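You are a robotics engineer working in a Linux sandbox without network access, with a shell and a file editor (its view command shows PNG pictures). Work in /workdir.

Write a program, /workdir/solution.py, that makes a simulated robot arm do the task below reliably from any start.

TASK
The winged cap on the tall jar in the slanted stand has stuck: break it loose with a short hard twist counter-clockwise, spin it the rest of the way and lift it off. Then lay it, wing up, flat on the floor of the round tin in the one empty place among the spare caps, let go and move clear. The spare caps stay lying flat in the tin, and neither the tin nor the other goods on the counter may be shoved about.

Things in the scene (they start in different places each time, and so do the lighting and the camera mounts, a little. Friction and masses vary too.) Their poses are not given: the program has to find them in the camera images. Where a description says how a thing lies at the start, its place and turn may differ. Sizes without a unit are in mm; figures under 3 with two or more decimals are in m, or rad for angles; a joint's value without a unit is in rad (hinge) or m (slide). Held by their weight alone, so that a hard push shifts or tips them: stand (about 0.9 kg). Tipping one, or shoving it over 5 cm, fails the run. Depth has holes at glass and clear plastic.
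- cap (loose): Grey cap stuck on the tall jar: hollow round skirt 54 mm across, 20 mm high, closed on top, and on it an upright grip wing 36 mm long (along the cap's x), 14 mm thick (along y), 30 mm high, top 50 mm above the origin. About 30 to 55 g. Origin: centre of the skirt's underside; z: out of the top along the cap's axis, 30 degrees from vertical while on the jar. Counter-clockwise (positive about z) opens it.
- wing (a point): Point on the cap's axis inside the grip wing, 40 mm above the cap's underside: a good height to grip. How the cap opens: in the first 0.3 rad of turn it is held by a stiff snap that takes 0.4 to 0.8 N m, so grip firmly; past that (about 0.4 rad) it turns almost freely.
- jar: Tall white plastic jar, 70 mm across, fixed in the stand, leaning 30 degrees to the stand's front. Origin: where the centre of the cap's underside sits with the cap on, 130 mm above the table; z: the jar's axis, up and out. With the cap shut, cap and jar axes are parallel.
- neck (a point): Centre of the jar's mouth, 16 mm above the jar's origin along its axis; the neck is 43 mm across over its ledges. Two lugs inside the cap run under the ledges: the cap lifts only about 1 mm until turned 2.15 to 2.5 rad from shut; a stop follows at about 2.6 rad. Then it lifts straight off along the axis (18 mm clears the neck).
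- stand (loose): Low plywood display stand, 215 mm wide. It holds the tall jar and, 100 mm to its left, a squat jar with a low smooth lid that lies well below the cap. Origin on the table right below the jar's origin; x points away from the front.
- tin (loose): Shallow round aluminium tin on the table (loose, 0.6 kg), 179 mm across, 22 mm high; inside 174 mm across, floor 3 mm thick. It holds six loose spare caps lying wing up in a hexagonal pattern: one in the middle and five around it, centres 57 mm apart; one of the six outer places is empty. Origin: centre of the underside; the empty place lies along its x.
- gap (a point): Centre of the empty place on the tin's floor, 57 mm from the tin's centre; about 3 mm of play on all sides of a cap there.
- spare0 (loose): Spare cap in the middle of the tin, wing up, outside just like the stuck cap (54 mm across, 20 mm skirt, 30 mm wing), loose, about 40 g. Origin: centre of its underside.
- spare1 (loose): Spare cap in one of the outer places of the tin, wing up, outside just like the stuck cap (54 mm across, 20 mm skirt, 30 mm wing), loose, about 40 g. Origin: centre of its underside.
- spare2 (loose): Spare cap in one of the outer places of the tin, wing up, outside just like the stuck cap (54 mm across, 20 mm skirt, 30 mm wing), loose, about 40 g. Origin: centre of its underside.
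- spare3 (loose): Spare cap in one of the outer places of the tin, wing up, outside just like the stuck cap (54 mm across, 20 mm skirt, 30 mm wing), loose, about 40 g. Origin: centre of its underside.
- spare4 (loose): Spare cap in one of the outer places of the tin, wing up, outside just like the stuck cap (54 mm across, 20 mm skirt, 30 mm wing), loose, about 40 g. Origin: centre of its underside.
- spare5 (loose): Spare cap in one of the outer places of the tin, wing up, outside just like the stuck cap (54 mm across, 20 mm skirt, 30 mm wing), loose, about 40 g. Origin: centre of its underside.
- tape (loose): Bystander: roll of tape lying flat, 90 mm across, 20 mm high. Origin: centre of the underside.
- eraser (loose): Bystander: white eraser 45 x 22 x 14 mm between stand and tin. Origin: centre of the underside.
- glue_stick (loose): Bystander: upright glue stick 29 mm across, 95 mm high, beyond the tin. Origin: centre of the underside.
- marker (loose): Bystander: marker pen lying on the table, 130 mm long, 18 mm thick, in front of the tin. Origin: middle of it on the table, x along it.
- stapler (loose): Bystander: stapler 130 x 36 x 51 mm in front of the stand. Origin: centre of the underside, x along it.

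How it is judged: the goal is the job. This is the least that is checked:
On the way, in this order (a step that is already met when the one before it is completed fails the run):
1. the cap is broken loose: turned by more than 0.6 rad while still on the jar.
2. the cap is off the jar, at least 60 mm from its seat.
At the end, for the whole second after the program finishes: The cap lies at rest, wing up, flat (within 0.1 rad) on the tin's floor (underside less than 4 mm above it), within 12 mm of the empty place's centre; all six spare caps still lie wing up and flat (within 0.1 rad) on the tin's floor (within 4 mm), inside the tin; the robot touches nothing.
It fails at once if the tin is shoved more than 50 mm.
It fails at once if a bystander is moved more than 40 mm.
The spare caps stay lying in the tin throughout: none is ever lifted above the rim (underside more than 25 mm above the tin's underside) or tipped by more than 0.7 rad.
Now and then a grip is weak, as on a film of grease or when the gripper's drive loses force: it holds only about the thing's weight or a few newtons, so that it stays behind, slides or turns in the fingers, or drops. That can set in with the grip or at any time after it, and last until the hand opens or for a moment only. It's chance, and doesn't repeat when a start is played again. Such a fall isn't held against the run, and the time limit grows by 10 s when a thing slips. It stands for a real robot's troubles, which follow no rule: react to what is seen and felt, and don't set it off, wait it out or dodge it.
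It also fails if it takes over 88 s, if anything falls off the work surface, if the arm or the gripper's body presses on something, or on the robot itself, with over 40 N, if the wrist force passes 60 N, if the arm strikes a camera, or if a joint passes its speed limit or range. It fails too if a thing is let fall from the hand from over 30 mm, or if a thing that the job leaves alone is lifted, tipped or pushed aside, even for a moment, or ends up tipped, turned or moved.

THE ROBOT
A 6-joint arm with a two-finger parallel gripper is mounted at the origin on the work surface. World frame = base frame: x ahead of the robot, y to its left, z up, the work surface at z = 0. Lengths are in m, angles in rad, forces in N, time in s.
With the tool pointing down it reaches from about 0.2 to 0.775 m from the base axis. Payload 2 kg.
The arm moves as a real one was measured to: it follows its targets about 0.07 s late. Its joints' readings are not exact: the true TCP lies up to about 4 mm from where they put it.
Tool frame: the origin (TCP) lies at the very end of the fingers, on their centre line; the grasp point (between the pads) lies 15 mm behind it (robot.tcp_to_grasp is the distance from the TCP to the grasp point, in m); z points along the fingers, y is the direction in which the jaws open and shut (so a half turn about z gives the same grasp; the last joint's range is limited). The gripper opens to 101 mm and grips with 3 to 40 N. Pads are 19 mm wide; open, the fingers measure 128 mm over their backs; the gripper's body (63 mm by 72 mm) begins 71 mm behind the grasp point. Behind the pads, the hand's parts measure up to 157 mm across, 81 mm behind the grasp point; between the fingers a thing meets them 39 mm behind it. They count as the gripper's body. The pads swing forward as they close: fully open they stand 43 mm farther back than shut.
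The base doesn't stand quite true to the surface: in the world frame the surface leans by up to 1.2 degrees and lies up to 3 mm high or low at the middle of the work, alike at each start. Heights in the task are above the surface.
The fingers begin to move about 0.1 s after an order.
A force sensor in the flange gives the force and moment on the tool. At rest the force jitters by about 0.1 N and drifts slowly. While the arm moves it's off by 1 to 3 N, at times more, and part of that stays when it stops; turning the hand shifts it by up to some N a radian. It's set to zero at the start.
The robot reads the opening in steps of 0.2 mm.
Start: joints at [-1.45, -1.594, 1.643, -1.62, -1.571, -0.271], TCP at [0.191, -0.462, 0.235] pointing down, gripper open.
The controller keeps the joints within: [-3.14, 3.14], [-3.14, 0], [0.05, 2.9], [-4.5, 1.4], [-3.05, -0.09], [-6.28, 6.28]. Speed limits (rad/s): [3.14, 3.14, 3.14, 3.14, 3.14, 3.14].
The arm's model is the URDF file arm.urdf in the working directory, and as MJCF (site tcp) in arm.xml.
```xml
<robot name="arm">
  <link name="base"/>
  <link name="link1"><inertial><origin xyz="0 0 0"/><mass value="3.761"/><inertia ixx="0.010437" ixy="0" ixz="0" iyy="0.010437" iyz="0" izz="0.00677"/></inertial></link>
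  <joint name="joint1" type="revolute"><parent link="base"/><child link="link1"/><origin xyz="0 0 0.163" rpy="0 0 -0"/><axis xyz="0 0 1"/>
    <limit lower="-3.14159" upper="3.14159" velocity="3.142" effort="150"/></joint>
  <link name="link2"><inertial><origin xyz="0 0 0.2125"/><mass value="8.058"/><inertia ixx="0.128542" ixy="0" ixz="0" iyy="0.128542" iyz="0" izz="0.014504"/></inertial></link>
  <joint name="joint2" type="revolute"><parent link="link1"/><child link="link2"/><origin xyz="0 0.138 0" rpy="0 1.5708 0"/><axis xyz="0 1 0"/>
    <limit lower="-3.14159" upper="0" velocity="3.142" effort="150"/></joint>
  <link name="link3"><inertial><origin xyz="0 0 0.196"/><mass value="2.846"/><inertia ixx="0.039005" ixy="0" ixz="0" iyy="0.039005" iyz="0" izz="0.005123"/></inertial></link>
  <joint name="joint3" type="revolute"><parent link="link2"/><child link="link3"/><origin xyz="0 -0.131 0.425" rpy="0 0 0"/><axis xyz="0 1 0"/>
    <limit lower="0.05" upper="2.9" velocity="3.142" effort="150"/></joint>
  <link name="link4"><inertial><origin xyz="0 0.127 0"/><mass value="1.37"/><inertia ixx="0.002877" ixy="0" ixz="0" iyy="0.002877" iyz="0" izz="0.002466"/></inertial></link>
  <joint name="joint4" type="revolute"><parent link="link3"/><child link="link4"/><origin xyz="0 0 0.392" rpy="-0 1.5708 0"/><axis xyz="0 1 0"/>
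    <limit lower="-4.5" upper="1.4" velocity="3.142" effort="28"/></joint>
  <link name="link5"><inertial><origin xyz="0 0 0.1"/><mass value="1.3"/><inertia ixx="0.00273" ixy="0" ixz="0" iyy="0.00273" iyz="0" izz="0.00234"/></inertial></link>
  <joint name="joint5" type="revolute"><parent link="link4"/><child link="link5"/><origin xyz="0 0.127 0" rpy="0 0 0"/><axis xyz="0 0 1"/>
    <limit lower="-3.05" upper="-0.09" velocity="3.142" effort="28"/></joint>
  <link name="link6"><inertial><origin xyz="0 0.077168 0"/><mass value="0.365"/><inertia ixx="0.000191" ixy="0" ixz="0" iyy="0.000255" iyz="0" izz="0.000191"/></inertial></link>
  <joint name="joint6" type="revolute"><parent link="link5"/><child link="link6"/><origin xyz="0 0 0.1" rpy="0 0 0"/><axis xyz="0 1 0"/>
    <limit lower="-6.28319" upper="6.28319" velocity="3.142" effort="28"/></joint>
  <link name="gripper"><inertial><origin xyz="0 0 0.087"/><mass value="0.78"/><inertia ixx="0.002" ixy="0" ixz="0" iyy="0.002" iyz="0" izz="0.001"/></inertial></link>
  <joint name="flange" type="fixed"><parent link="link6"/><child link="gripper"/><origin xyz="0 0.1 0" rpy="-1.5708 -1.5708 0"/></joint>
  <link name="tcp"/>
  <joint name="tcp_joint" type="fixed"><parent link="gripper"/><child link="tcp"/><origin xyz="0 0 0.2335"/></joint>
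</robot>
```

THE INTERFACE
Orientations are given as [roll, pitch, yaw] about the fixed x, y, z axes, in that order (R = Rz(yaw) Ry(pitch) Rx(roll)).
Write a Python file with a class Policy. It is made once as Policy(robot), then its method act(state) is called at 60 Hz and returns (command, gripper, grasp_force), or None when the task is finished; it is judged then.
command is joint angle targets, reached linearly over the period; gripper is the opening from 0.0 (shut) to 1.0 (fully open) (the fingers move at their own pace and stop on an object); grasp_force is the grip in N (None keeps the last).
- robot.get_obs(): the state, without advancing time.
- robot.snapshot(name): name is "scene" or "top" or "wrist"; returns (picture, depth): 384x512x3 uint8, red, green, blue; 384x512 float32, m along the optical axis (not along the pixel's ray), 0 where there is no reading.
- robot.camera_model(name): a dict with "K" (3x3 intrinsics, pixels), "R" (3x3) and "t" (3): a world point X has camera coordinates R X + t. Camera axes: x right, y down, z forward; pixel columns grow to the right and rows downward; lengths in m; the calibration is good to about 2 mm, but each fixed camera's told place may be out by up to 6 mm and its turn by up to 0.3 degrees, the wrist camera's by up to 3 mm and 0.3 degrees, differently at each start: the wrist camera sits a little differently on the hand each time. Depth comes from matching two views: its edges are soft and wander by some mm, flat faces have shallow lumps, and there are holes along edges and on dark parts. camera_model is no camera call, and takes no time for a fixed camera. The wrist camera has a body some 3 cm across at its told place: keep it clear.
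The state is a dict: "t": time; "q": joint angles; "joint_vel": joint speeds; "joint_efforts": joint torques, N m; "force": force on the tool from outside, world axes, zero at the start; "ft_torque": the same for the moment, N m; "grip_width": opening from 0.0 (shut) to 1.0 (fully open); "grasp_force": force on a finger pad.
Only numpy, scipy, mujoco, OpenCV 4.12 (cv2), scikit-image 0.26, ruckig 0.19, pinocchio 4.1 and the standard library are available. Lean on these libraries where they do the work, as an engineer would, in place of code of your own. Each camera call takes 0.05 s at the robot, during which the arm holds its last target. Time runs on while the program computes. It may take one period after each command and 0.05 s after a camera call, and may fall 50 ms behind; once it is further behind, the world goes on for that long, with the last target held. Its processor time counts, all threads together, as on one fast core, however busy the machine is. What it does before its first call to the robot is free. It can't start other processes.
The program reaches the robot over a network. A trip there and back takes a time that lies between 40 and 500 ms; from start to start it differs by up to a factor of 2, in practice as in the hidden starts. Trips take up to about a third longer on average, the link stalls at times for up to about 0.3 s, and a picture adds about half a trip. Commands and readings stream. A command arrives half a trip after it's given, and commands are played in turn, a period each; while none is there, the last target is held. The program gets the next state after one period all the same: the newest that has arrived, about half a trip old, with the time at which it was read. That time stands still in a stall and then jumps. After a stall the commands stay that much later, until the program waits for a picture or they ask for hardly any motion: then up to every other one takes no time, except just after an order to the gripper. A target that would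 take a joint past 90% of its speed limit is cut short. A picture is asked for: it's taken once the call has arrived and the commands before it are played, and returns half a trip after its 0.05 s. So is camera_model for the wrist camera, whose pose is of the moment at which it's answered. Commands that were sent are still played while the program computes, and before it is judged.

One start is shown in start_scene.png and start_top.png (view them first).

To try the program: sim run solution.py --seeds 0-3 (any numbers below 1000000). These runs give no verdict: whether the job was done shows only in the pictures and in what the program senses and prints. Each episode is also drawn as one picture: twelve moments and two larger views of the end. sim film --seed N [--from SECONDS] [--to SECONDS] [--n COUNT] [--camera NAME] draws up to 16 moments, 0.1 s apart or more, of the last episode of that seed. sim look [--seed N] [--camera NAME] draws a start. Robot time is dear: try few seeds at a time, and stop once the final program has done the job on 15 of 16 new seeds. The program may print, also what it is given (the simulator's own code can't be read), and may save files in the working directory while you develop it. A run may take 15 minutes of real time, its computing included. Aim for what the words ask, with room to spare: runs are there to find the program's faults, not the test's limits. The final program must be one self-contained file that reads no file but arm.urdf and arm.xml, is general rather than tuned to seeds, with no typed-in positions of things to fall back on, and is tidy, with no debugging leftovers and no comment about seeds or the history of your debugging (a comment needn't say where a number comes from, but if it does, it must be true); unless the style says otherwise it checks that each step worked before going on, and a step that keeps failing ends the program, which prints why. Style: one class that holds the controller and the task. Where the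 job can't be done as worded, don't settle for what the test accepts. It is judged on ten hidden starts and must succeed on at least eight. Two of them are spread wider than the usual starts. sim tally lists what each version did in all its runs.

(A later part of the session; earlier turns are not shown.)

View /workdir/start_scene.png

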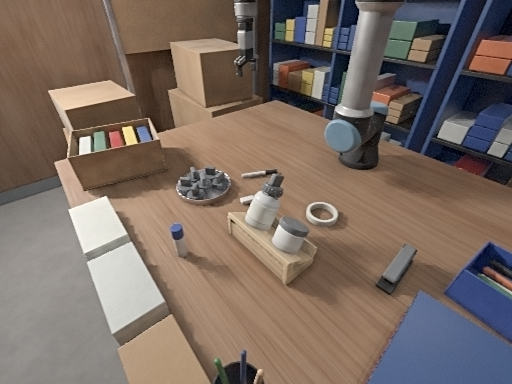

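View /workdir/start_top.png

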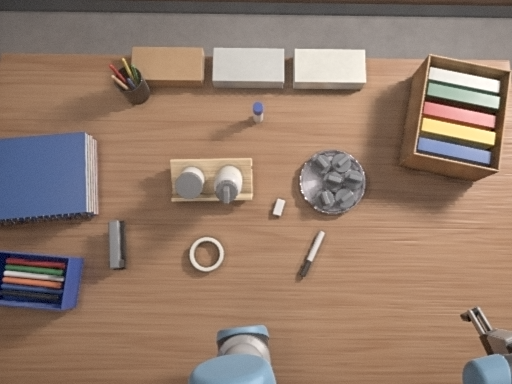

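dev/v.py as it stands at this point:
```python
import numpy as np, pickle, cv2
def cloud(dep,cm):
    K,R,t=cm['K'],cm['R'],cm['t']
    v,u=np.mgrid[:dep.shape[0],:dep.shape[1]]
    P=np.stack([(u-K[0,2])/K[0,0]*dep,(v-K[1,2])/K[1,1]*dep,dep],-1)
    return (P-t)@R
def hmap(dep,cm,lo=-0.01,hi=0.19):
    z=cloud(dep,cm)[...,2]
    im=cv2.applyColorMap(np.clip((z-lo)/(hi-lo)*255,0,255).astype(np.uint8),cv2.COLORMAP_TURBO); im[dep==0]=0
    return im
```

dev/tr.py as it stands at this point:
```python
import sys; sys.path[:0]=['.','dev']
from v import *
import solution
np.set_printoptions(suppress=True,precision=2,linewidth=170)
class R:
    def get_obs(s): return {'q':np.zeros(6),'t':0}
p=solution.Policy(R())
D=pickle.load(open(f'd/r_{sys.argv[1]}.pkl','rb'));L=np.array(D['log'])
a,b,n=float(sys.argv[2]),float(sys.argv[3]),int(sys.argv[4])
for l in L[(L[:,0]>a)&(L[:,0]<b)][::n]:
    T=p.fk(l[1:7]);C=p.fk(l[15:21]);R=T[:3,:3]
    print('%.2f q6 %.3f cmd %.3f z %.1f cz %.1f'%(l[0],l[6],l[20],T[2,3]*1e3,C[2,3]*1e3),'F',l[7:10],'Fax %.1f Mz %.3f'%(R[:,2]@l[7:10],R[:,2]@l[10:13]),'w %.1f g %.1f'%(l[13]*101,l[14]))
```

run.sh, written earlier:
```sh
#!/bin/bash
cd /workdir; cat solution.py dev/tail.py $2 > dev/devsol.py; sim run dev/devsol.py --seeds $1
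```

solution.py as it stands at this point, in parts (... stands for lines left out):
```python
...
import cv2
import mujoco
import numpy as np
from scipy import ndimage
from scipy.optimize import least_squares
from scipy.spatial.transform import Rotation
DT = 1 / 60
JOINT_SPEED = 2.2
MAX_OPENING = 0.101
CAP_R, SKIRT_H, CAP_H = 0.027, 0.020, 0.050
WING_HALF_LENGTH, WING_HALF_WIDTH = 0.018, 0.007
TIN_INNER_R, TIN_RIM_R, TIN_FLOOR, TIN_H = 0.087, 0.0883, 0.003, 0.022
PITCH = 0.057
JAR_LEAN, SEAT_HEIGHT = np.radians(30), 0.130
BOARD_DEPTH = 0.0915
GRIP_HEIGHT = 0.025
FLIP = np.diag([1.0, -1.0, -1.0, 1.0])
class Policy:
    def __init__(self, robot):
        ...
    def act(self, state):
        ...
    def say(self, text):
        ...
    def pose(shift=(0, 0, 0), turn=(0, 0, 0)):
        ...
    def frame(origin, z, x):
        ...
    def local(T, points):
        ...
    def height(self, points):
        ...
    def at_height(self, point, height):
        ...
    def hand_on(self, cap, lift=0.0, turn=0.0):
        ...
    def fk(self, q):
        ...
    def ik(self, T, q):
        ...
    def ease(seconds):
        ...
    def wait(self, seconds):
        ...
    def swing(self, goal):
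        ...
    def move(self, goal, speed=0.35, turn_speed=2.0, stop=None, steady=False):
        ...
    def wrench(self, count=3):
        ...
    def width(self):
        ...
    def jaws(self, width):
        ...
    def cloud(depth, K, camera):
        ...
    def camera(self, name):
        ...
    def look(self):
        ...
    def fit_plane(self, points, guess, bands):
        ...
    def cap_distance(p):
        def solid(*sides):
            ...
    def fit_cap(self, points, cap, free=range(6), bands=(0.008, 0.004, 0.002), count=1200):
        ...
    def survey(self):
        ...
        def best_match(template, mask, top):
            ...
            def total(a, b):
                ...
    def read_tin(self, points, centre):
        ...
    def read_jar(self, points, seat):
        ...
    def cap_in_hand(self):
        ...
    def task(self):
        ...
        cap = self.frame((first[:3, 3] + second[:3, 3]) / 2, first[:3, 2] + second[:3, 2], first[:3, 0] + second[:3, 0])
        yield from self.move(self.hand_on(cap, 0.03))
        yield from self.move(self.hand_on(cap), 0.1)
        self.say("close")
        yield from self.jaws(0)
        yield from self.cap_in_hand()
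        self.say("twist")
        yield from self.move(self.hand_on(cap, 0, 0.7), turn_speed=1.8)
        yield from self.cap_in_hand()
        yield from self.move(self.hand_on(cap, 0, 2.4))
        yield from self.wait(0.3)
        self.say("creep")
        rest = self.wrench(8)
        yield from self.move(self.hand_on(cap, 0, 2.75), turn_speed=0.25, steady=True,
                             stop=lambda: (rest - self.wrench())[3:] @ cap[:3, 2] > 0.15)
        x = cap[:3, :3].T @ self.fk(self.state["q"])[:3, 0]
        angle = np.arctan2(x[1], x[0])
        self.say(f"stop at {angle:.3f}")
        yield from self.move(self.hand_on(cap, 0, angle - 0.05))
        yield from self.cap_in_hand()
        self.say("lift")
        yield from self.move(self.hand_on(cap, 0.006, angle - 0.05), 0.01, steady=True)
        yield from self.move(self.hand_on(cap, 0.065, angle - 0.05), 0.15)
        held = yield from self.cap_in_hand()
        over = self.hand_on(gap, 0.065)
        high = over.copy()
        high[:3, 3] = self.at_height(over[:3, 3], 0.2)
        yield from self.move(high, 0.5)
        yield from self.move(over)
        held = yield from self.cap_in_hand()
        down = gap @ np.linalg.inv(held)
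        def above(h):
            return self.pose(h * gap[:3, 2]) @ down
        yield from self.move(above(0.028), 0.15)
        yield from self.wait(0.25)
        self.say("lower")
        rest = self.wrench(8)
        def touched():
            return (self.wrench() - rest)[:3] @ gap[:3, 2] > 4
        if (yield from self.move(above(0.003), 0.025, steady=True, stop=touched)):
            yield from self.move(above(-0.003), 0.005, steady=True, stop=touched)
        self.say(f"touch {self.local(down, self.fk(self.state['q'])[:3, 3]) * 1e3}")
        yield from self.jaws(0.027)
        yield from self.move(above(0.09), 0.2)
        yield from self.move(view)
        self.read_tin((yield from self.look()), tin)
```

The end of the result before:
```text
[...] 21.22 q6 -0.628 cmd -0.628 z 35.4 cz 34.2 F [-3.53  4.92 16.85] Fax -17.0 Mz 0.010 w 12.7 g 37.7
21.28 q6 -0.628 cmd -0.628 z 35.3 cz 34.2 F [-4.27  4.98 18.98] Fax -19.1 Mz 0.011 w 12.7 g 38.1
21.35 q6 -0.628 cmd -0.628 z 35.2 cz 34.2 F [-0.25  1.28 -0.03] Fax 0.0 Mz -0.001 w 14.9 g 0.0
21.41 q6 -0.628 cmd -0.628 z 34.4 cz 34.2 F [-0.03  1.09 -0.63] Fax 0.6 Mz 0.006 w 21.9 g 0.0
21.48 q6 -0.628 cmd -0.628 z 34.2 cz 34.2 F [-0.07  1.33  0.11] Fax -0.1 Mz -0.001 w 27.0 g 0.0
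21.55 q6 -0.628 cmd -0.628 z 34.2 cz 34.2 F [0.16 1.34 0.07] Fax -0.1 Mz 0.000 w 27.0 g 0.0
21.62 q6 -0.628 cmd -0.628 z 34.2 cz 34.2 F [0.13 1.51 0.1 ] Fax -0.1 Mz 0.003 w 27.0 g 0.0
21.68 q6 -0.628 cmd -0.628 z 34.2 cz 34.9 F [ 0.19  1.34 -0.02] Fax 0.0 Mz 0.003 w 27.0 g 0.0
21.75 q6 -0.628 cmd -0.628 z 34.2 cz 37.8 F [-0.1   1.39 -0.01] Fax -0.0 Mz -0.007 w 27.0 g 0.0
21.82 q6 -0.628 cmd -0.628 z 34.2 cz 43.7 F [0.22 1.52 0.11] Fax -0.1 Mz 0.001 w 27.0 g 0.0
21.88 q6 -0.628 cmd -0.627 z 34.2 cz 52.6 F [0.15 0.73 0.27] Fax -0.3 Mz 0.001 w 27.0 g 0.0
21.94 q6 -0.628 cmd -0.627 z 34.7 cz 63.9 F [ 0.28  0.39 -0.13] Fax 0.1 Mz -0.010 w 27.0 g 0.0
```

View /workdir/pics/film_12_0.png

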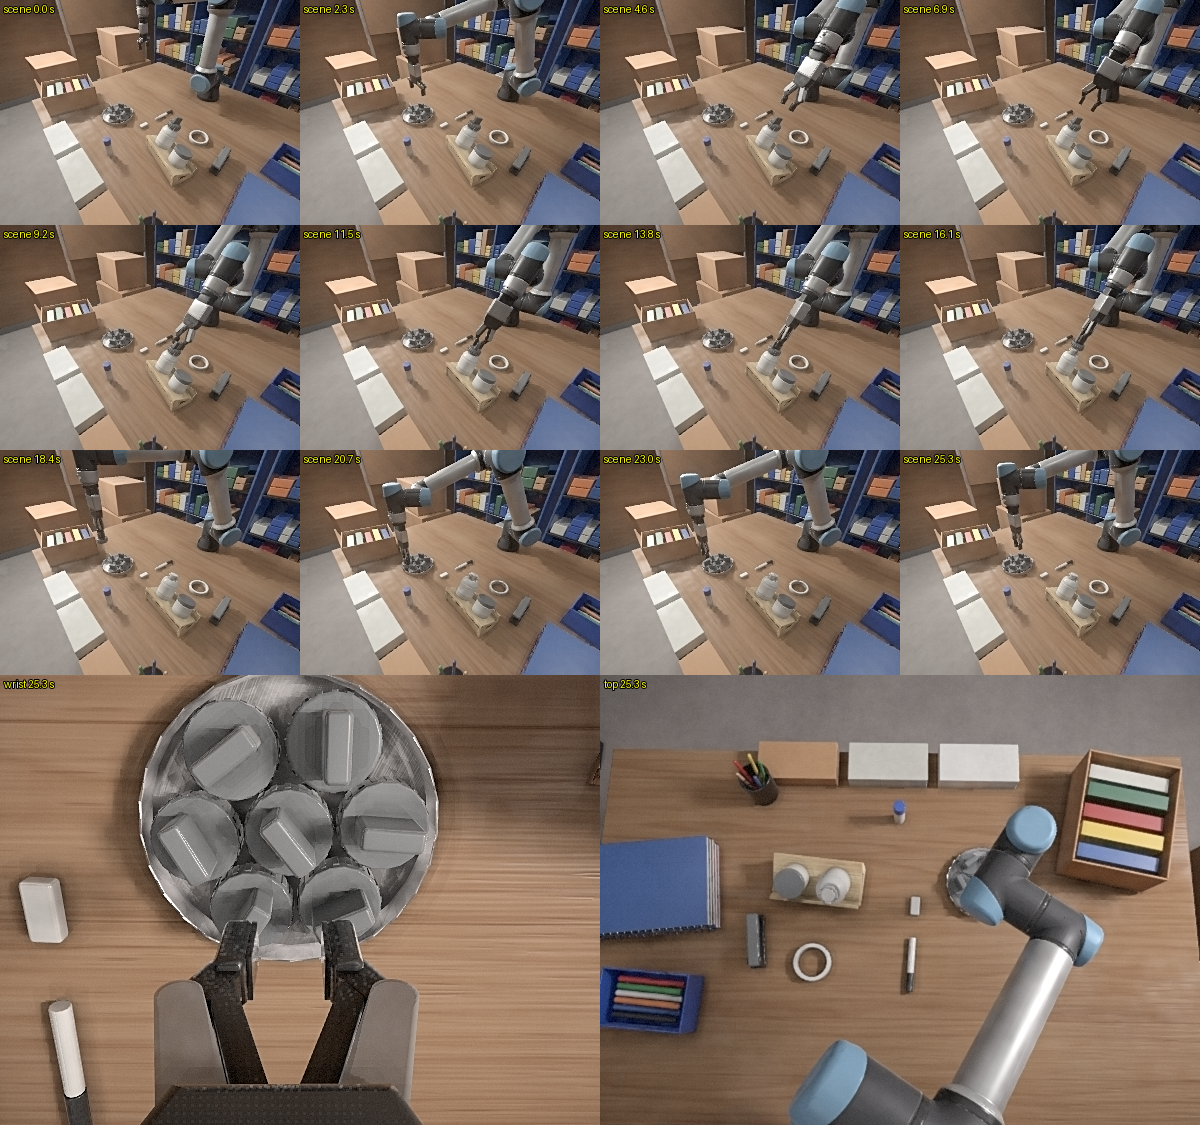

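```bash
cd /workdir; cat > dev/st.py <<'E'
import sys; sys.path[:0]=['.','dev']
from v import *
import solution
np.set_printoptions(suppress=True,precision=3,linewidth=170)
class R:
    def get_obs(s): return {'q':np.zeros(6),'t':0}
    def snapshot(s,n): return D['snaps'][0][2]
    def camera_model(s,n): return D['cm_'+n]
p=solution.Policy(R());p.say=lambda t:None
for nm in sys.argv[1:]:
    D=pickle.load(open(f'd/r_{nm}.pkl','rb'));tin,seat=p.survey();ims=[];PP=[]
    for i,(n,t,(im,dep),q,he) in enumerate(D['snaps'][2:9]):
        P=p.cloud(dep,D['cm_wrist']['K'],p.fk(q)@he)
        if i==0: seat=p.read_jar(P,seat); S=p.frame(p.at_height(seat[:3,3],0),p.table[:3,2],-seat[:3,2])
        L=p.local(seat,P);r=np.hypot(L[:,0],L[:,1])
        b=p.fit_plane(P[(r>0.04)&(r<0.15)&(p.height(P)>0.01)],seat@p.pose((0,0,-0.0915)),(0.015,0.008,0.004,0.002))
        n=S[:3,:3].T@b[:3,2];print(nm,round(t,1),'yaw %.3f lean %.3f'%(np.arctan2(-n[1],-n[0]),np.arccos(n[2])))
        PP.append(p.local(S,P)); ims.append(im[...,::-1])
I=np.zeros((500,1536,3),np.uint8)
for L,c in zip(PP[1:3],[(255,255,0),(0,255,255)]):
    for off,k in ((150,0),(800,1)):
        u=(off+(L[:,k]+0.05)*2500).astype(int);v=(480-L[:,2]*2500).astype(int);ok=(np.abs(L[:,0]-0.03)<0.1)&(np.abs(L[:,1]-0.05)<0.13)&(v>0)&(v<500);I[v[ok],u[ok]]=c
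for x in range(-5,12): I[485:495,150+int((x*0.01+0.05)*2500)]=(0,0,255) if x else 255
cv2.imwrite('d/a.png',np.vstack([I,np.hstack(ims[3:6])]))
E
python dev/st.py 1186 3472 2192
```

View /workdir/d/a.png

```text
1186 3.6 yaw -0.001 lean 0.519
1186 4.3 yaw -0.000 lean 0.518
1186 7.4 yaw 0.006 lean 0.509
1186 9.3 yaw 0.009 lean 0.511
1186 10.4 yaw 0.156 lean 0.523
1186 14.5 yaw 0.134 lean 0.491
1186 16.2 yaw 0.140 lean 0.483
3472 4.0 yaw 0.001 lean 0.517
3472 4.8 yaw 0.001 lean 0.519
3472 8.0 yaw 0.001 lean 0.524
3472 9.9 yaw 0.003 lean 0.524
3472 11.1 yaw 0.138 lean 0.528
3472 15.2 yaw 0.135 lean 0.520
3472 16.9 yaw 0.138 lean 0.519
2192 4.0 yaw 0.002 lean 0.524
2192 4.8 yaw 0.002 lean 0.523
2192 7.8 yaw -0.011 lean 0.525
2192 9.7 yaw -0.010 lean 0.525
2192 10.8 yaw 0.132 lean 0.532
2192 14.9 yaw 0.136 lean 0.526
2192 16.6 yaw 0.142 lean 0.526
```

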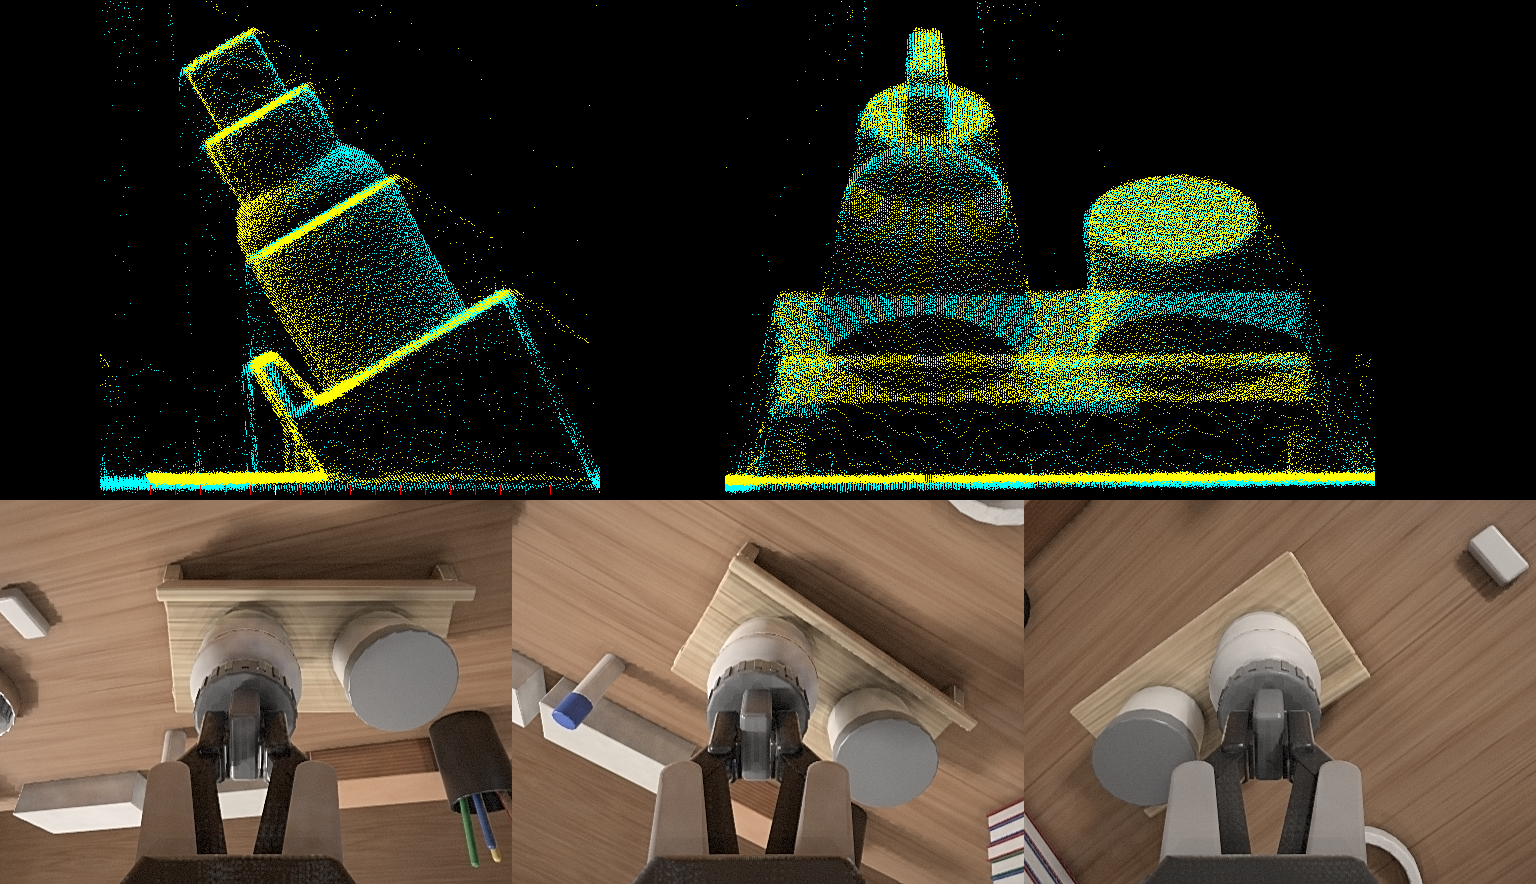

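```bash
cd /workdir; python - <<'E'
s=open('solution.py').read()
s=s.replace('''        yield from self.move(self.hand_on(cap, 0, 0.7), turn_speed=1.8)
''','''        rest = self.wrench(8)
        lean = 0.7 * up + 0.3 * cap[:3, 2]
        sunk = 0.0
        for _ in range(4):
            force = (self.wrench() - rest)[:3] @ up
            self.say(f"press {sunk:.4f} {(self.wrench() - rest)[:3].round(1)}")
            if force > 19:
                break
            sunk += min(0.0015, (22 - force) / 15000)
            yield from self.move(self.pose(-sunk * lean) @ self.hand_on(cap))
            yield from self.wait(0.25)
        yield from self.move(self.pose(-sunk * lean) @ self.hand_on(cap, 0, 0.5), turn_speed=1.8)
        yield from self.move(self.hand_on(cap, 0, 0.7), turn_speed=1.8)
''')
open('solution.py','w').write(s)
E
sed -i 's/(0.015,0.008,0.004,0.002)/(0.015,0.008,0.006,0.004,0.004,0.003,0.002,0.002)/' dev/st.py
dev/run.sh 0-2 | grep -v -e spare -e ' jar ' -e rim; python dev/st.py 1186 3472 2192;  python dev/tr.py 1186 9.3 14 5
```

```text
seed 0: ran (28.5 s, 0.11 s of it while the program computed)
  peaks (forces smoothed over 0.04 s; joint_speed as a share of its limit): {'wrist_N': 18.6, 'joint_speed': 0.69}
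  printed:
    [  7.8 s] camera offset [-2.84579588  0.77039542  0.        ]
    [  8.9 s] close
    [  9.7 s] in hand [-0.4  0.2 25.2] [ 0.008  0.001 -1.   ] 0.018 0.98 width 0.0138
    [  9.7 s] twist
    [  9.7 s] press 0.0000 [-0.2 -0.1  0.1]
    [ 10.5 s] press 0.0015 [ 0.4 -0.1  0.5]
    [ 11.1 s] press 0.0029 [0.3 0.6 0.2]
    [ 11.7 s] press 0.0043 [0.1 0.7 0.2]
    [ 13.3 s] in hand [-0.2  0.1 25.1] [ 0.007  0.001 -1.   ] 0.380 0.94 width 0.0327
    [ 15.4 s] creep
    [ 16.8 s] stop at 2.695
    [ 17.4 s] in hand [ 6.1  0.9 27.1] [ 0.157  0.031 -0.987] 0.167 0.97 width 0.0140
    [ 17.4 s] lift
    [ 19.1 s] in hand [ 5.   1.6 27.1] [ 0.178  0.022 -0.984] 0.089 0.96 width 0.0140
    [ 21.7 s] in hand [ 5.   1.5 27.2] [ 0.178  0.024 -0.984] 0.134 0.95 width 0.0140
    [ 22.5 s] lower
    [ 24.6 s] touch [0.10205099 0.14947276 0.19645787]
    dump 2192
seed 1: ran (28.2 s, 0.12 s of it while the program computed)
  peaks (forces smoothed over 0.04 s; joint_speed as a share of its limit): {'wrist_N': 24.6, 'joint_speed': 0.69}
  printed:
    [  8.0 s] camera offset [-2.52373113 -1.4993656   0.        ]
    [  9.1 s] close
    [  9.9 s] in hand [-0.4 -0.2 25.3] [ 0.006  0.002 -1.   ] -0.007 0.99 width 0.0127
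    [  9.9 s] twist
    [  9.9 s] press 0.0000 [-0.1  0.1  0. ]
    [ 10.7 s] press 0.0015 [-4.9 -1.3  9. ]
    [ 11.3 s] press 0.0023 [-6.5 -2.2 13.3]
    [ 11.9 s] press 0.0029 [-7.7 -2.9 16. ]
    [ 13.6 s] in hand [-0.5 -0.2 25.3] [ 0.009  0.002 -1.   ] -0.008 0.98 width 0.0127
    [ 15.7 s] creep
    [ 17.1 s] stop at 2.701
    [ 17.7 s] in hand [-0.4 -0.2 25.3] [ 0.006  0.004 -1.   ] 0.007 0.99 width 0.0127
    [ 17.7 s] lift
    [ 19.5 s] in hand [-0.4  0.  25.4] [ 0.003  0.    -1.   ] -0.006 0.98 width 0.0127
    [ 21.8 s] in hand [-0.5 -0.  25.3] [ 0.007 -0.001 -1.   ] -0.019 0.98 width 0.0127
    [ 22.7 s] lower
    [ 24.6 s] touch [ 0.07018738 -0.00318682  0.44903732]
    dump 3472
seed 2: ran (26.87 s, 0.12 s of it while the program computed)
  peaks (forces smoothed over 0.04 s; joint_speed as a share of its limit): {'wrist_N': 25.04, 'joint_speed': 0.76}
  printed:
    [  7.4 s] camera offset [-3.48401078  1.06392495  0.        ]
    [  8.5 s] close
    [  9.3 s] in hand [-0.3 -0.1 25.5] [ 0.003 -0.007 -1.   ] -0.007 0.99 width 0.0127
    [  9.3 s] twist
    [  9.3 s] press 0.0000 [ 0.  -0.1  0. ]
    [ 10.1 s] press 0.0015 [-5.9  0.1 10.5]
    [ 10.7 s] press 0.0022 [-7.8  0.1 14.6]
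    [ 11.3 s] press 0.0027 [-8.6  0.1 18.1]
    [ 12.9 s] in hand [-0.5 -0.2 25.4] [ 0.007 -0.006 -1.   ] 0.024 0.98 width 0.0127
    [ 15.0 s] creep
    [ 16.4 s] stop at 2.707
    [ 17.0 s] in hand [-0.4 -0.2 25.5] [ 0.001 -0.004 -1.   ] 0.024 0.98 width 0.0127
    [ 17.0 s] lift
    [ 18.8 s] in hand [-0.4 -0.2 25.5] [ 0.005 -0.01  -1.   ] 0.021 0.98 width 0.0127
    [ 20.7 s] in hand [-0.6 -0.2 25.4] [ 0.009 -0.003 -1.   ] 0.023 0.99 width 0.0127
    [ 21.6 s] lower
    [ 23.5 s] touch [0.10625322 0.02664965 0.38785474]
    dump 1186
seed 0 drawn, picture: /workdir/pics/film_15_0.png
seed 1 drawn, picture: /workdir/pics/film_15_1.png
seed 2 drawn, picture: /workdir/pics/film_15_2.png
3 run
1186 3.5 yaw 0.001 lean 0.523
1186 4.3 yaw 0.000 lean 0.522
1186 7.4 yaw 0.019 lean 0.523
1186 9.3 yaw 0.020 lean 0.521
1186 12.9 yaw 0.063 lean 0.551
1186 17.0 yaw 0.046 lean 0.547
1186 18.8 yaw 0.048 lean 0.519
3472 4.0 yaw -0.001 lean 0.518
3472 4.8 yaw 0.000 lean 0.521
3472 8.0 yaw -0.000 lean 0.523
3472 9.9 yaw 0.002 lean 0.525
3472 13.6 yaw 0.040 lean 0.552
3472 17.7 yaw 0.039 lean 0.546
3472 19.5 yaw 0.043 lean 0.520
2192 4.0 yaw 0.001 lean 0.525
2192 4.8 yaw 0.003 lean 0.525
2192 7.8 yaw -0.008 lean 0.528
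2192 9.7 yaw -0.008 lean 0.527
2192 13.3 yaw -0.006 lean 0.527
2192 17.4 yaw 0.356 lean 0.528
2192 19.1 yaw 0.359 lean 0.528
9.50 q6 3.220 cmd 3.220 z 154.2 cz 154.0 F [-4.42 -0.29  1.55] Fax -3.5 Mz -0.026 w 12.7 g 34.5
9.58 q6 3.220 cmd 3.220 z 154.2 cz 153.7 F [-4.49 -0.45  1.68] Fax -3.6 Mz -0.028 w 12.7 g 34.5
9.62 q6 3.220 cmd 3.220 z 154.2 cz 153.1 F [-4.67 -0.46  1.57] Fax -3.6 Mz -0.036 w 12.7 g 34.6
9.74 q6 3.220 cmd 3.220 z 154.1 cz 152.6 F [-8.2  -0.08  4.99] Fax -8.3 Mz -0.029 w 12.7 g 35.0
9.82 q6 3.220 cmd 3.220 z 154.2 cz 152.6 F [-7.61 -0.18  4.51] Fax -7.6 Mz -0.029 w 12.7 g 35.1
9.91 q6 3.220 cmd 3.220 z 154.1 cz 152.6 F [-9.13 -0.72  7.94] Fax -11.3 Mz -0.064 w 12.7 g 35.6
9.99 q6 3.220 cmd 3.220 z 154.0 cz 152.6 F [-10.19  -0.34  11.47] Fax -14.9 Mz -0.069 w 12.7 g 36.1
10.07 q6 3.220 cmd 3.220 z 154.0 cz 152.6 F [-10.59  -0.35  11.78] Fax -15.3 Mz -0.078 w 12.7 g 36.2
10.17 q6 3.220 cmd 3.220 z 154.0 cz 152.4 F [-10.45  -0.21  11.79] Fax -15.3 Mz -0.087 w 12.7 g 36.2
10.25 q6 3.220 cmd 3.220 z 154.0 cz 152.2 F [-10.37  -0.44  11.48] Fax -15.0 Mz -0.078 w 12.7 g 36.2
10.33 q6 3.220 cmd 3.220 z 153.9 cz 151.9 F [-10.45  -0.15  12.56] Fax -16.0 Mz -0.075 w 12.7 g 36.3
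10.41 q6 3.220 cmd 3.220 z 153.9 cz 151.8 F [-11.51  -0.09  14.84] Fax -18.5 Mz -0.086 w 12.7 g 36.6
10.50 q6 3.220 cmd 3.220 z 153.9 cz 151.8 F [-12.37  -0.23  16.14] Fax -20.0 Mz -0.093 w 12.7 g 36.8
10.57 q6 3.220 cmd 3.220 z 153.9 cz 151.8 F [-12.13  -0.38  16.3 ] Fax -20.0 Mz -0.104 w 12.7 g 36.9
10.67 q6 3.220 cmd 3.220 z 153.8 cz 151.8 F [-12.22  -0.29  16.12] Fax -19.9 Mz -0.086 w 12.7 g 36.9
10.74 q6 3.220 cmd 3.220 z 153.9 cz 151.8 F [-12.46  -0.14  16.07] Fax -20.0 Mz -0.093 w 12.7 g 36.9
10.82 q6 3.220 cmd 3.220 z 153.8 cz 151.6 F [-12.15  -0.29  16.11] Fax -19.8 Mz -0.091 w 12.7 g 36.9
10.92 q6 3.220 cmd 3.220 z 153.9 cz 151.4 F [-13.64  -0.44  17.63] Fax -21.9 Mz -0.093 w 12.7 g 37.1
10.99 q6 3.220 cmd 3.220 z 153.8 cz 151.3 F [-12.28  -0.69  17.91] Fax -21.4 Mz -0.075 w 12.7 g 37.0
11.08 q6 3.220 cmd 3.220 z 153.8 cz 151.3 F [-13.01  -0.58  19.42] Fax -23.1 Mz -0.086 w 12.7 g 37.2
11.16 q6 3.220 cmd 3.220 z 153.8 cz 151.3 F [-13.18  -0.3   19.67] Fax -23.4 Mz -0.088 w 12.7 g 37.3
11.24 q6 3.220 cmd 3.220 z 153.8 cz 151.3 F [-13.17  -0.37  19.7 ] Fax -23.4 Mz -0.084 w 12.7 g 37.3
11.33 q6 3.220 cmd 3.220 z 153.8 cz 151.3 F [-13.15  -0.03  19.37] Fax -23.2 Mz -0.085 w 12.7 g 37.3
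11.42 q6 3.220 cmd 3.220 z 153.8 cz 151.3 F [-12.89  -0.21  19.48] Fax -23.1 Mz -0.085 w 12.7 g 37.3
11.50 q6 3.220 cmd 3.220 z 153.8 cz 151.1 F [-13.63  -0.64  19.97] Fax -23.9 Mz -0.085 w 12.7 g 37.3
11.58 q6 3.220 cmd 3.220 z 153.8 cz 151.1 F [-14.74  -0.25  20.88] Fax -25.2 Mz -0.089 w 12.7 g 37.6
11.66 q6 3.220 cmd 3.220 z 153.8 cz 151.1 F [-13.55  -0.32  20.92] Fax -24.7 Mz -0.094 w 12.7 g 37.4
11.74 q6 3.220 cmd 3.220 z 153.8 cz 151.1 F [-13.66  -0.39  21.18] Fax -24.9 Mz -0.099 w 12.7 g 37.5
11.83 q6 3.220 cmd 3.220 z 153.8 cz 151.1 F [-13.29  -0.52  21.26] Fax -24.8 Mz -0.095 w 12.7 g 37.5
11.92 q6 3.220 cmd 3.216 z 153.8 cz 151.1 F [-13.61  -0.27  21.37] Fax -25.1 Mz -0.085 w 12.7 g 37.5
11.99 q6 3.220 cmd 3.164 z 153.8 cz 151.1 F [-13.45  -0.49  21.21] Fax -24.9 Mz -0.090 w 12.7 g 37.5
12.07 q6 3.215 cmd 3.044 z 153.8 cz 151.1 F [-13.07  -0.45  20.49] Fax -24.1 Mz 0.031 w 12.7 g 37.5
12.17 q6 3.169 cmd 2.896 z 153.7 cz 151.1 F [-11.67   1.95  18.25] Fax -21.7 Mz 0.222 w 12.7 g 37.2
12.25 q6 3.063 cmd 2.776 z 153.3 cz 151.1 F [-4.25 -1.46 11.49] Fax -11.8 Mz 0.787 w 12.7 g 37.8
12.32 q6 2.935 cmd 2.724 z 153.0 cz 151.1 F [-3.36 -3.69 11.45] Fax -11.1 Mz 0.610 w 12.7 g 36.3
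12.42 q6 2.799 cmd 2.718 z 153.1 cz 151.1 F [-3.53 -6.66 11.63] Fax -11.0 Mz 0.155 w 12.7 g 35.4
12.50 q6 2.735 cmd 2.678 z 153.2 cz 151.7 F [-2.58 -8.22 11.49] Fax -10.2 Mz -0.260 w 12.7 g 35.5
12.58 q6 2.719 cmd 2.594 z 153.3 cz 152.9 F [-3.56 -7.8  11.43] Fax -10.7 Mz -0.277 w 12.7 g 35.5
12.65 q6 2.694 cmd 2.530 z 153.4 cz 153.8 F [-2.98 -7.7   9.7 ] Fax -8.9 Mz 0.013 w 12.7 g 35.1
12.75 q6 2.607 cmd 2.520 z 153.9 cz 154.0 F [-1.43 -4.77  3.47] Fax -3.1 Mz -0.033 w 12.7 g 34.4
12.83 q6 2.543 cmd 2.520 z 154.2 cz 154.0 F [-1.93 -2.13  1.72] Fax -2.2 Mz -0.045 w 12.7 g 34.4
12.91 q6 2.523 cmd 2.520 z 154.3 cz 154.0 F [-0.86 -2.12 -0.2 ] Fax -0.0 Mz -0.039 w 12.7 g 34.4
13.19 q6 2.520 cmd 2.519 z 154.2 cz 154.0 F [-0.88 -2.33  0.09] Fax -0.2 Mz -0.025 w 12.7 g 34.4
13.27 q6 2.520 cmd 2.508 z 154.2 cz 154.0 F [-0.85 -2.18  0.19] Fax -0.3 Mz -0.029 w 12.7 g 34.4
13.36 q6 2.519 cmd 2.478 z 154.2 cz 154.0 F [-0.8  -2.35  0.4 ] Fax -0.5 Mz -0.035 w 12.7 g 34.5
13.44 q6 2.509 cmd 2.424 z 154.2 cz 154.0 F [-1.24 -2.21  0.04] Fax -0.4 Mz -0.030 w 12.7 g 34.4
13.53 q6 2.482 cmd 2.344 z 154.1 cz 154.0 F [-0.92 -1.35 -0.09] Fax -0.2 Mz -0.027 w 12.7 g 34.5
13.61 q6 2.432 cmd 2.238 z 154.1 cz 154.0 F [-0.7  -2.22 -0.14] Fax 0.0 Mz 0.015 w 12.7 g 34.5
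13.69 q6 2.356 cmd 2.109 z 154.1 cz 154.0 F [-0.5  -2.03 -0.26] Fax 0.2 Mz 0.014 w 12.7 g 34.5
13.78 q6 2.255 cmd 1.962 z 154.1 cz 154.0 F [-0.35 -1.38  0.42] Fax -0.4 Mz -0.000 w 12.7 g 34.5
13.86 q6 2.130 cmd 1.802 z 154.1 cz 154.0 F [-0.62 -2.92 -0.28] Fax 0.3 Mz 0.006 w 12.7 g 34.5
13.94 q6 1.986 cmd 1.637 z 154.1 cz 154.0 F [-0.53 -1.7   0.21] Fax -0.2 Mz 0.004 w 12.7 g 34.5
```

```bash
cd /workdir; python dev/tr.py 2192 8.9 19 9 | cut -c1-120; python dev/tr.py 2192 24 26 9
```

View /workdir/pics/film_15_0.png

```text
8.92 q6 3.486 cmd 3.484 z 155.8 cz 152.7 F [  2.08 -10.39   2.74] Fax 0.0 Mz -0.061 w 39.9 g 0.0
9.06 q6 3.484 cmd 3.484 z 152.6 cz 152.7 F [  1.24 -10.5    2.3 ] Fax 0.0 Mz -0.051 w 39.9 g 0.0
9.22 q6 3.484 cmd 3.484 z 152.7 cz 152.7 F [  1.52 -10.78   2.69] Fax -0.2 Mz -0.052 w 26.6 g 0.0
9.37 q6 3.484 cmd 3.484 z 152.9 cz 152.7 F [  0.05 -10.11   5.58] Fax -3.5 Mz -0.047 w 12.7 g 34.6
9.45 q6 3.484 cmd 3.484 z 152.9 cz 152.7 F [  0.05 -10.03   5.39] Fax -3.3 Mz -0.041 w 12.7 g 34.6
9.67 q6 3.484 cmd 3.484 z 152.7 cz 152.7 F [  1.47 -10.27   2.67] Fax -0.2 Mz -0.022 w 13.8 g 2.9
9.98 q6 3.484 cmd 3.484 z 152.7 cz 152.3 F [  1.85 -10.14   2.71] Fax -0.1 Mz -0.033 w 13.8 g 2.8
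10.14 q6 3.484 cmd 3.484 z 152.4 cz 151.3 F [ 2.17 -9.53  3.18] Fax -0.4 Mz -0.035 w 13.8 g 2.8
10.29 q6 3.484 cmd 3.484 z 151.5 cz 151.3 F [  2.5  -10.41   2.8 ] Fax 0.2 Mz -0.039 w 13.8 g 2.8
10.45 q6 3.484 cmd 3.484 z 151.3 cz 151.3 F [  2.32 -10.02   3.  ] Fax -0.1 Mz -0.040 w 13.8 g 2.8
10.59 q6 3.484 cmd 3.484 z 151.3 cz 150.9 F [ 2.55 -9.97  3.19] Fax -0.2 Mz -0.048 w 13.8 g 2.8
10.74 q6 3.484 cmd 3.484 z 151.1 cz 150.0 F [  2.32 -10.07   3.44] Fax -0.5 Mz -0.039 w 13.8 g 2.9
10.90 q6 3.484 cmd 3.484 z 150.1 cz 149.9 F [ 2.27 -9.37  3.48] Fax -0.7 Mz -0.033 w 13.8 g 2.8
11.05 q6 3.484 cmd 3.484 z 150.0 cz 149.9 F [ 2.15 -9.42  2.92] Fax -0.2 Mz -0.023 w 14.0 g 2.8
11.19 q6 3.484 cmd 3.484 z 149.9 cz 149.5 F [ 2.1  -9.42  2.92] Fax -0.3 Mz -0.032 w 14.0 g 2.8
11.34 q6 3.484 cmd 3.483 z 149.7 cz 148.6 F [ 1.73 -9.23  2.53] Fax -0.1 Mz -0.021 w 14.0 g 2.9
11.49 q6 3.483 cmd 3.483 z 148.7 cz 148.5 F [ 1.92 -9.43  2.37] Fax 0.1 Mz -0.026 w 14.0 g 2.8
11.64 q6 3.483 cmd 3.483 z 148.5 cz 148.5 F [ 1.86 -9.45  2.85] Fax -0.3 Mz -0.026 w 14.0 g 2.8
11.79 q6 3.484 cmd 3.483 z 148.6 cz 148.1 F [ 2.44 -9.29  2.18] Fax 0.5 Mz -0.029 w 14.0 g 2.8
11.95 q6 3.483 cmd 3.483 z 148.2 cz 147.2 F [ 3.   -9.51  2.49] Fax 0.6 Mz -0.037 w 14.0 g 2.8
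12.09 q6 3.483 cmd 3.483 z 147.3 cz 147.1 F [ 2.78 -9.56  2.79] Fax 0.2 Mz -0.035 w 14.0 g 2.8
12.24 q6 3.483 cmd 3.483 z 147.2 cz 147.1 F [ 2.46 -9.58  2.48] Fax 0.3 Mz -0.029 w 14.0 g 2.8
12.39 q6 3.483 cmd 3.427 z 147.2 cz 147.1 F [ 2.64 -9.57  2.63] Fax 0.3 Mz -0.032 w 14.0 g 2.8
12.54 q6 3.441 cmd 3.188 z 147.2 cz 147.1 F [ 2.57 -9.26  3.02] Fax -0.1 Mz 0.004 w 14.5 g 2.8
12.69 q6 3.227 cmd 2.999 z 147.1 cz 147.1 F [ 2.91 -8.24  2.91] Fax -0.0 Mz 0.032 w 18.9 g 2.8
12.84 q6 3.022 cmd 2.973 z 147.1 cz 147.4 F [ 3.18 -7.55  3.34] Fax -0.3 Mz 0.046 w 24.1 g 2.9
12.99 q6 2.977 cmd 2.841 z 147.2 cz 151.1 F [ 3.93 -7.74  2.77] Fax 0.5 Mz 0.061 w 25.7 g 2.9
13.14 q6 2.863 cmd 2.784 z 150.4 cz 152.7 F [ 4.55 -7.39  2.4 ] Fax 1.1 Mz 0.068 w 29.6 g 2.9
13.29 q6 2.788 cmd 2.784 z 152.7 cz 152.7 F [ 3.85 -6.8   2.01] Fax 1.0 Mz 0.098 w 32.7 g 2.9
13.62 q6 2.784 cmd 2.778 z 152.8 cz 152.7 F [ 3.22 -6.08  2.8 ] Fax -0.1 Mz 0.100 w 32.7 g 2.8
13.77 q6 2.780 cmd 2.724 z 152.7 cz 152.7 F [ 3.83 -6.23  2.76] Fax 0.3 Mz 0.010 w 32.7 g 0.6
13.93 q6 2.729 cmd 2.589 z 152.9 cz 152.7 F [ 4.81 -4.39  3.27] Fax 0.1 Mz 0.092 w 32.0 g 3.0
14.07 q6 2.612 cmd 2.373 z 152.9 cz 152.7 F [ 5.46 -2.56  3.61] Fax -0.1 Mz 0.078 w 33.6 g 2.9
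14.22 q6 2.395 cmd 2.099 z 153.0 cz 152.7 F [ 4.43 -3.71  3.28] Fax -0.2 Mz 0.544 w 30.5 g 31.8
14.38 q6 2.125 cmd 1.802 z 152.9 cz 152.7 F [ 2.66 -3.19  9.88] Fax -6.8 Mz 0.365 w 26.8 g 29.8
14.53 q6 1.830 cmd 1.523 z 153.9 cz 152.7 F [2.97 3.49 7.4 ] Fax -5.4 Mz 0.143 w 17.6 g 30.8
14.67 q6 1.564 cmd 1.300 z 153.3 cz 152.7 F [3.9  2.11 1.81] Fax 0.1 Mz 0.137 w 17.1 g 31.5
14.82 q6 1.320 cmd 1.155 z 152.9 cz 152.7 F [ 2.5   0.87 -1.25] Fax 2.2 Mz 0.131 w 16.2 g 31.8
14.97 q6 1.168 cmd 1.093 z 152.7 cz 152.7 F [-2.53  1.04 -1.16] Fax -0.4 Mz 0.218 w 14.7 g 35.2
15.12 q6 1.100 cmd 1.084 z 152.6 cz 152.7 F [-2.79  0.84 -1.26] Fax -0.4 Mz 0.201 w 14.7 g 34.7
15.28 q6 1.085 cmd 1.084 z 152.6 cz 152.7 F [-2.93 -0.3  -0.96] Fax -0.6 Mz 0.189 w 14.5 g 32.8
15.43 q6 1.084 cmd 1.080 z 152.6 cz 152.7 F [-2.93 -0.4  -0.84] Fax -0.6 Mz 0.177 w 14.5 g 32.7
15.57 q6 1.082 cmd 1.043 z 152.6 cz 152.7 F [-2.69 -0.56 -0.88] Fax -0.5 Mz 0.194 w 14.5 g 33.1
15.72 q6 1.047 cmd 1.006 z 152.7 cz 152.7 F [-2.71  0.75 -0.2 ] Fax -1.2 Mz 0.178 w 14.5 g 33.3
15.87 q6 1.012 cmd 0.969 z 152.8 cz 152.7 F [-4.93  0.46  0.15] Fax -2.6 Mz 0.166 w 14.5 g 32.9
16.02 q6 0.974 cmd 0.932 z 153.2 cz 152.7 F [-6.6  -1.71  4.51] Fax -6.9 Mz 0.043 w 14.0 g 32.4
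16.17 q6 0.937 cmd 0.895 z 153.3 cz 152.7 F [-5.22 -1.72  3.92] Fax -5.7 Mz 0.051 w 14.0 g 32.6
16.32 q6 0.898 cmd 0.858 z 153.4 cz 152.7 F [-6.54 -1.96  5.05] Fax -7.3 Mz 0.049 w 14.0 g 32.6
16.40 q6 0.880 cmd 0.821 z 153.4 cz 152.7 F [-6.63 -2.37  4.44] Fax -6.7 Mz 0.059 w 14.0 g 32.7
16.62 q6 0.840 cmd 0.784 z 153.4 cz 152.7 F [-7.45 -1.6   5.11] Fax -7.8 Mz 0.067 w 14.0 g 33.1
16.77 q6 0.806 cmd 0.747 z 153.5 cz 152.7 F [-8.77 -2.27  5.88] Fax -9.0 Mz 0.092 w 14.3 g 33.6
16.92 q6 0.769 cmd 0.749 z 153.5 cz 152.7 F [-7.81 -2.68  6.09] Fax -8.7 Mz 0.098 w 14.3 g 33.7
17.07 q6 0.738 cmd 0.824 z 153.5 cz 152.7 F [-8.44 -1.52  6.84] Fax -9.8 Mz 0.081 w 14.3 g 33.7
17.22 q6 0.781 cmd 0.840 z 153.5 cz 152.7 F [-6.61 -0.01  4.64] Fax -7.2 Mz -0.010 w 14.0 g 31.6
17.37 q6 0.835 cmd 0.840 z 153.4 cz 152.7 F [-4.71  0.69  3.63] Fax -5.5 Mz -0.007 w 14.0 g 31.5
17.69 q6 0.840 cmd 0.840 z 153.4 cz 153.9 F [-3.85  0.23  2.29] Fax -3.9 Mz -0.006 w 14.0 g 31.6
17.85 q6 0.840 cmd 0.841 z 153.9 cz 155.2 F [-2.57  0.56 -2.91] Fax 1.2 Mz 0.003 w 14.0 g 32.2
18.00 q6 0.841 cmd 0.842 z 155.0 cz 156.5 F [-1.96  0.21 -1.7 ] Fax 0.5 Mz 0.005 w 14.0 g 32.2
18.14 q6 0.842 cmd 0.842 z 156.2 cz 157.7 F [-1.82 -0.01 -1.99] Fax 0.8 Mz -0.002 w 14.0 g 32.2
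18.30 q6 0.842 cmd 0.844 z 157.5 cz 160.2 F [-1.33 -0.72 -2.33] Fax 1.5 Mz 0.006 w 14.0 g 32.2
18.44 q6 0.844 cmd 0.851 z 159.3 cz 172.9 F [-1.05 -1.32 -2.44] Fax 1.8 Mz 0.008 w 14.0 g 32.2
18.60 q6 0.850 cmd 0.863 z 171.1 cz 191.9 F [-2.79 -0.04 -3.4 ] Fax 1.6 Mz 0.006 w 14.0 g 32.3
18.75 q6 0.862 cmd 0.871 z 189.9 cz 205.7 F [-2.15 -0.46 -2.01] Fax 0.8 Mz 0.008 w 14.0 g 32.3
18.90 q6 0.870 cmd 0.873 z 204.8 cz 208.9 F [-1.7   0.05 -2.29] Fax 1.1 Mz 0.014 w 14.0 g 32.3
24.02 q6 -0.738 cmd -0.738 z 40.3 cz 39.4 F [-6.82 -2.95 -2.37] Fax 1.2 Mz -0.052 w 14.0 g 32.3
24.06 q6 -0.738 cmd -0.738 z 40.2 cz 38.6 F [-6.54 -3.29 -2.6 ] Fax 1.4 Mz -0.051 w 14.0 g 32.3
24.31 q6 -0.738 cmd -0.738 z 39.3 cz 37.9 F [-6.16 -3.61 -1.74] Fax 0.7 Mz -0.050 w 14.0 g 32.3
24.47 q6 -0.738 cmd -0.738 z 39.0 cz 37.2 F [-6.7  -3.56 -1.48] Fax 0.3 Mz -0.055 w 14.0 g 32.3
24.62 q6 -0.738 cmd -0.738 z 38.6 cz 36.4 F [-7.65 -1.96  2.92] Fax -4.2 Mz -0.051 w 14.0 g 32.8
24.76 q6 -0.738 cmd -0.738 z 38.4 cz 36.3 F [-10.19  -1.2    8.29] Fax -10.0 Mz -0.067 w 14.0 g 33.4
24.91 q6 -0.738 cmd -0.738 z 38.3 cz 36.3 F [-11.47  -0.7   14.23] Fax -16.1 Mz -0.063 w 14.0 g 34.0
25.06 q6 -0.738 cmd -0.738 z 38.2 cz 36.3 F [-11.36  -0.93  16.98] Fax -18.8 Mz -0.065 w 14.0 g 34.3
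25.21 q6 -0.738 cmd -0.738 z 36.4 cz 36.3 F [-6.82 -2.8  -1.27] Fax 0.1 Mz -0.055 w 27.0 g 0.0
25.37 q6 -0.738 cmd -0.738 z 36.4 cz 36.4 F [-6.96 -2.99 -1.51] Fax 0.3 Mz -0.046 w 27.0 g 0.0
25.51 q6 -0.738 cmd -0.738 z 36.3 cz 42.5 F [-6.74 -3.13 -1.28] Fax 0.1 Mz -0.054 w 27.0 g 0.0
25.67 q6 -0.738 cmd -0.738 z 36.3 cz 63.2 F [-6.66 -3.13 -1.44] Fax 0.3 Mz -0.060 w 27.0 g 0.0
25.82 q6 -0.738 cmd -0.737 z 39.7 cz 92.4 F [-7.24 -3.32 -2.29] Fax 1.0 Mz -0.060 w 27.0 g 0.0
25.97 q6 -0.738 cmd -0.736 z 56.5 cz 117.2 F [-7.3  -3.28 -1.35] Fax 0.1 Mz -0.062 w 27.0 g 0.0
```

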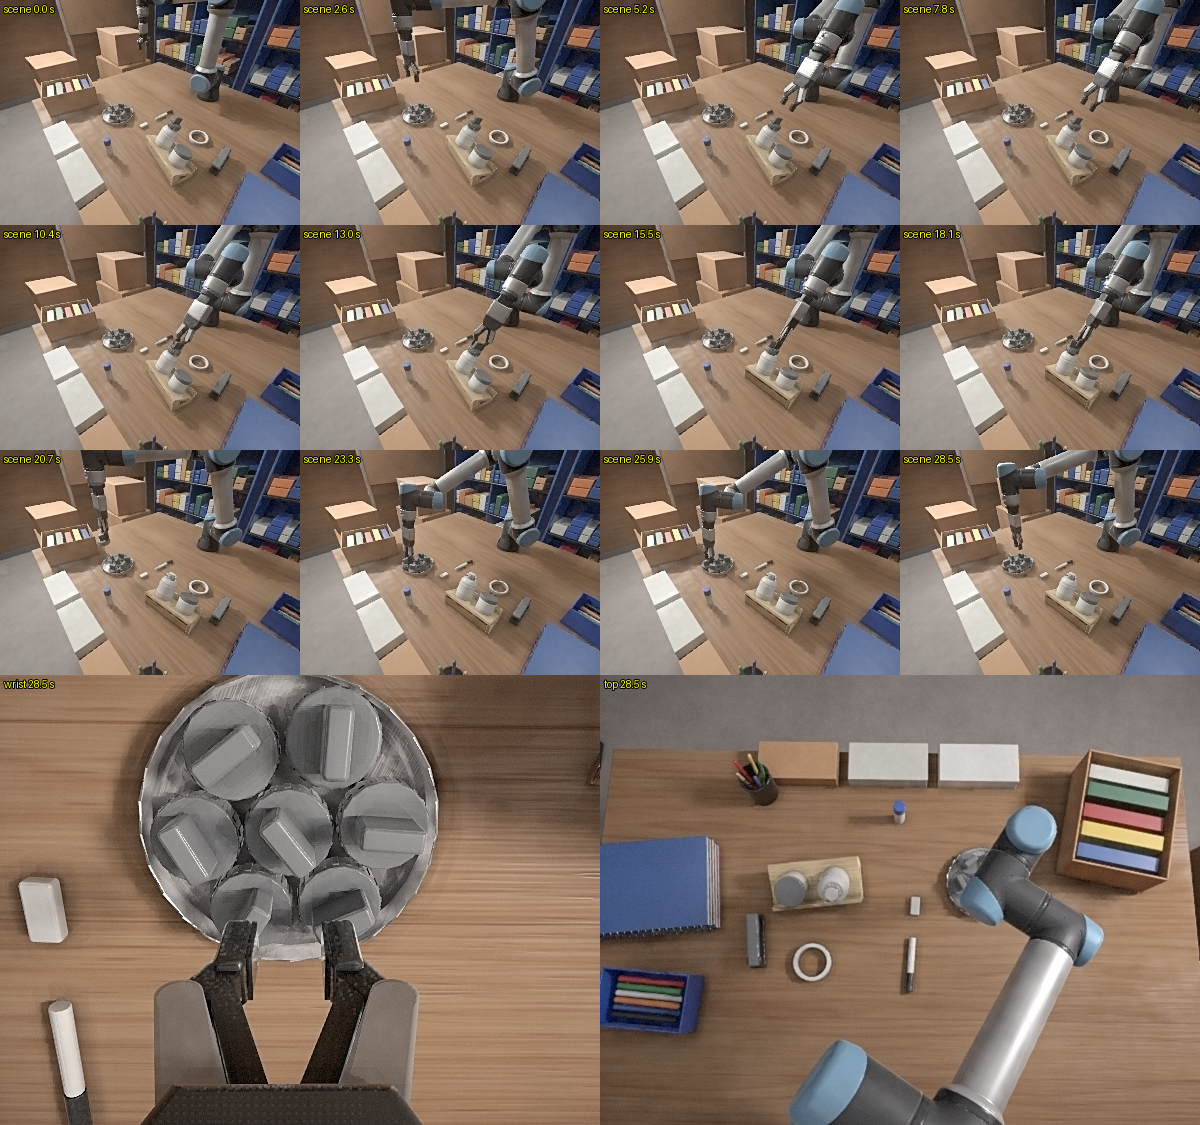

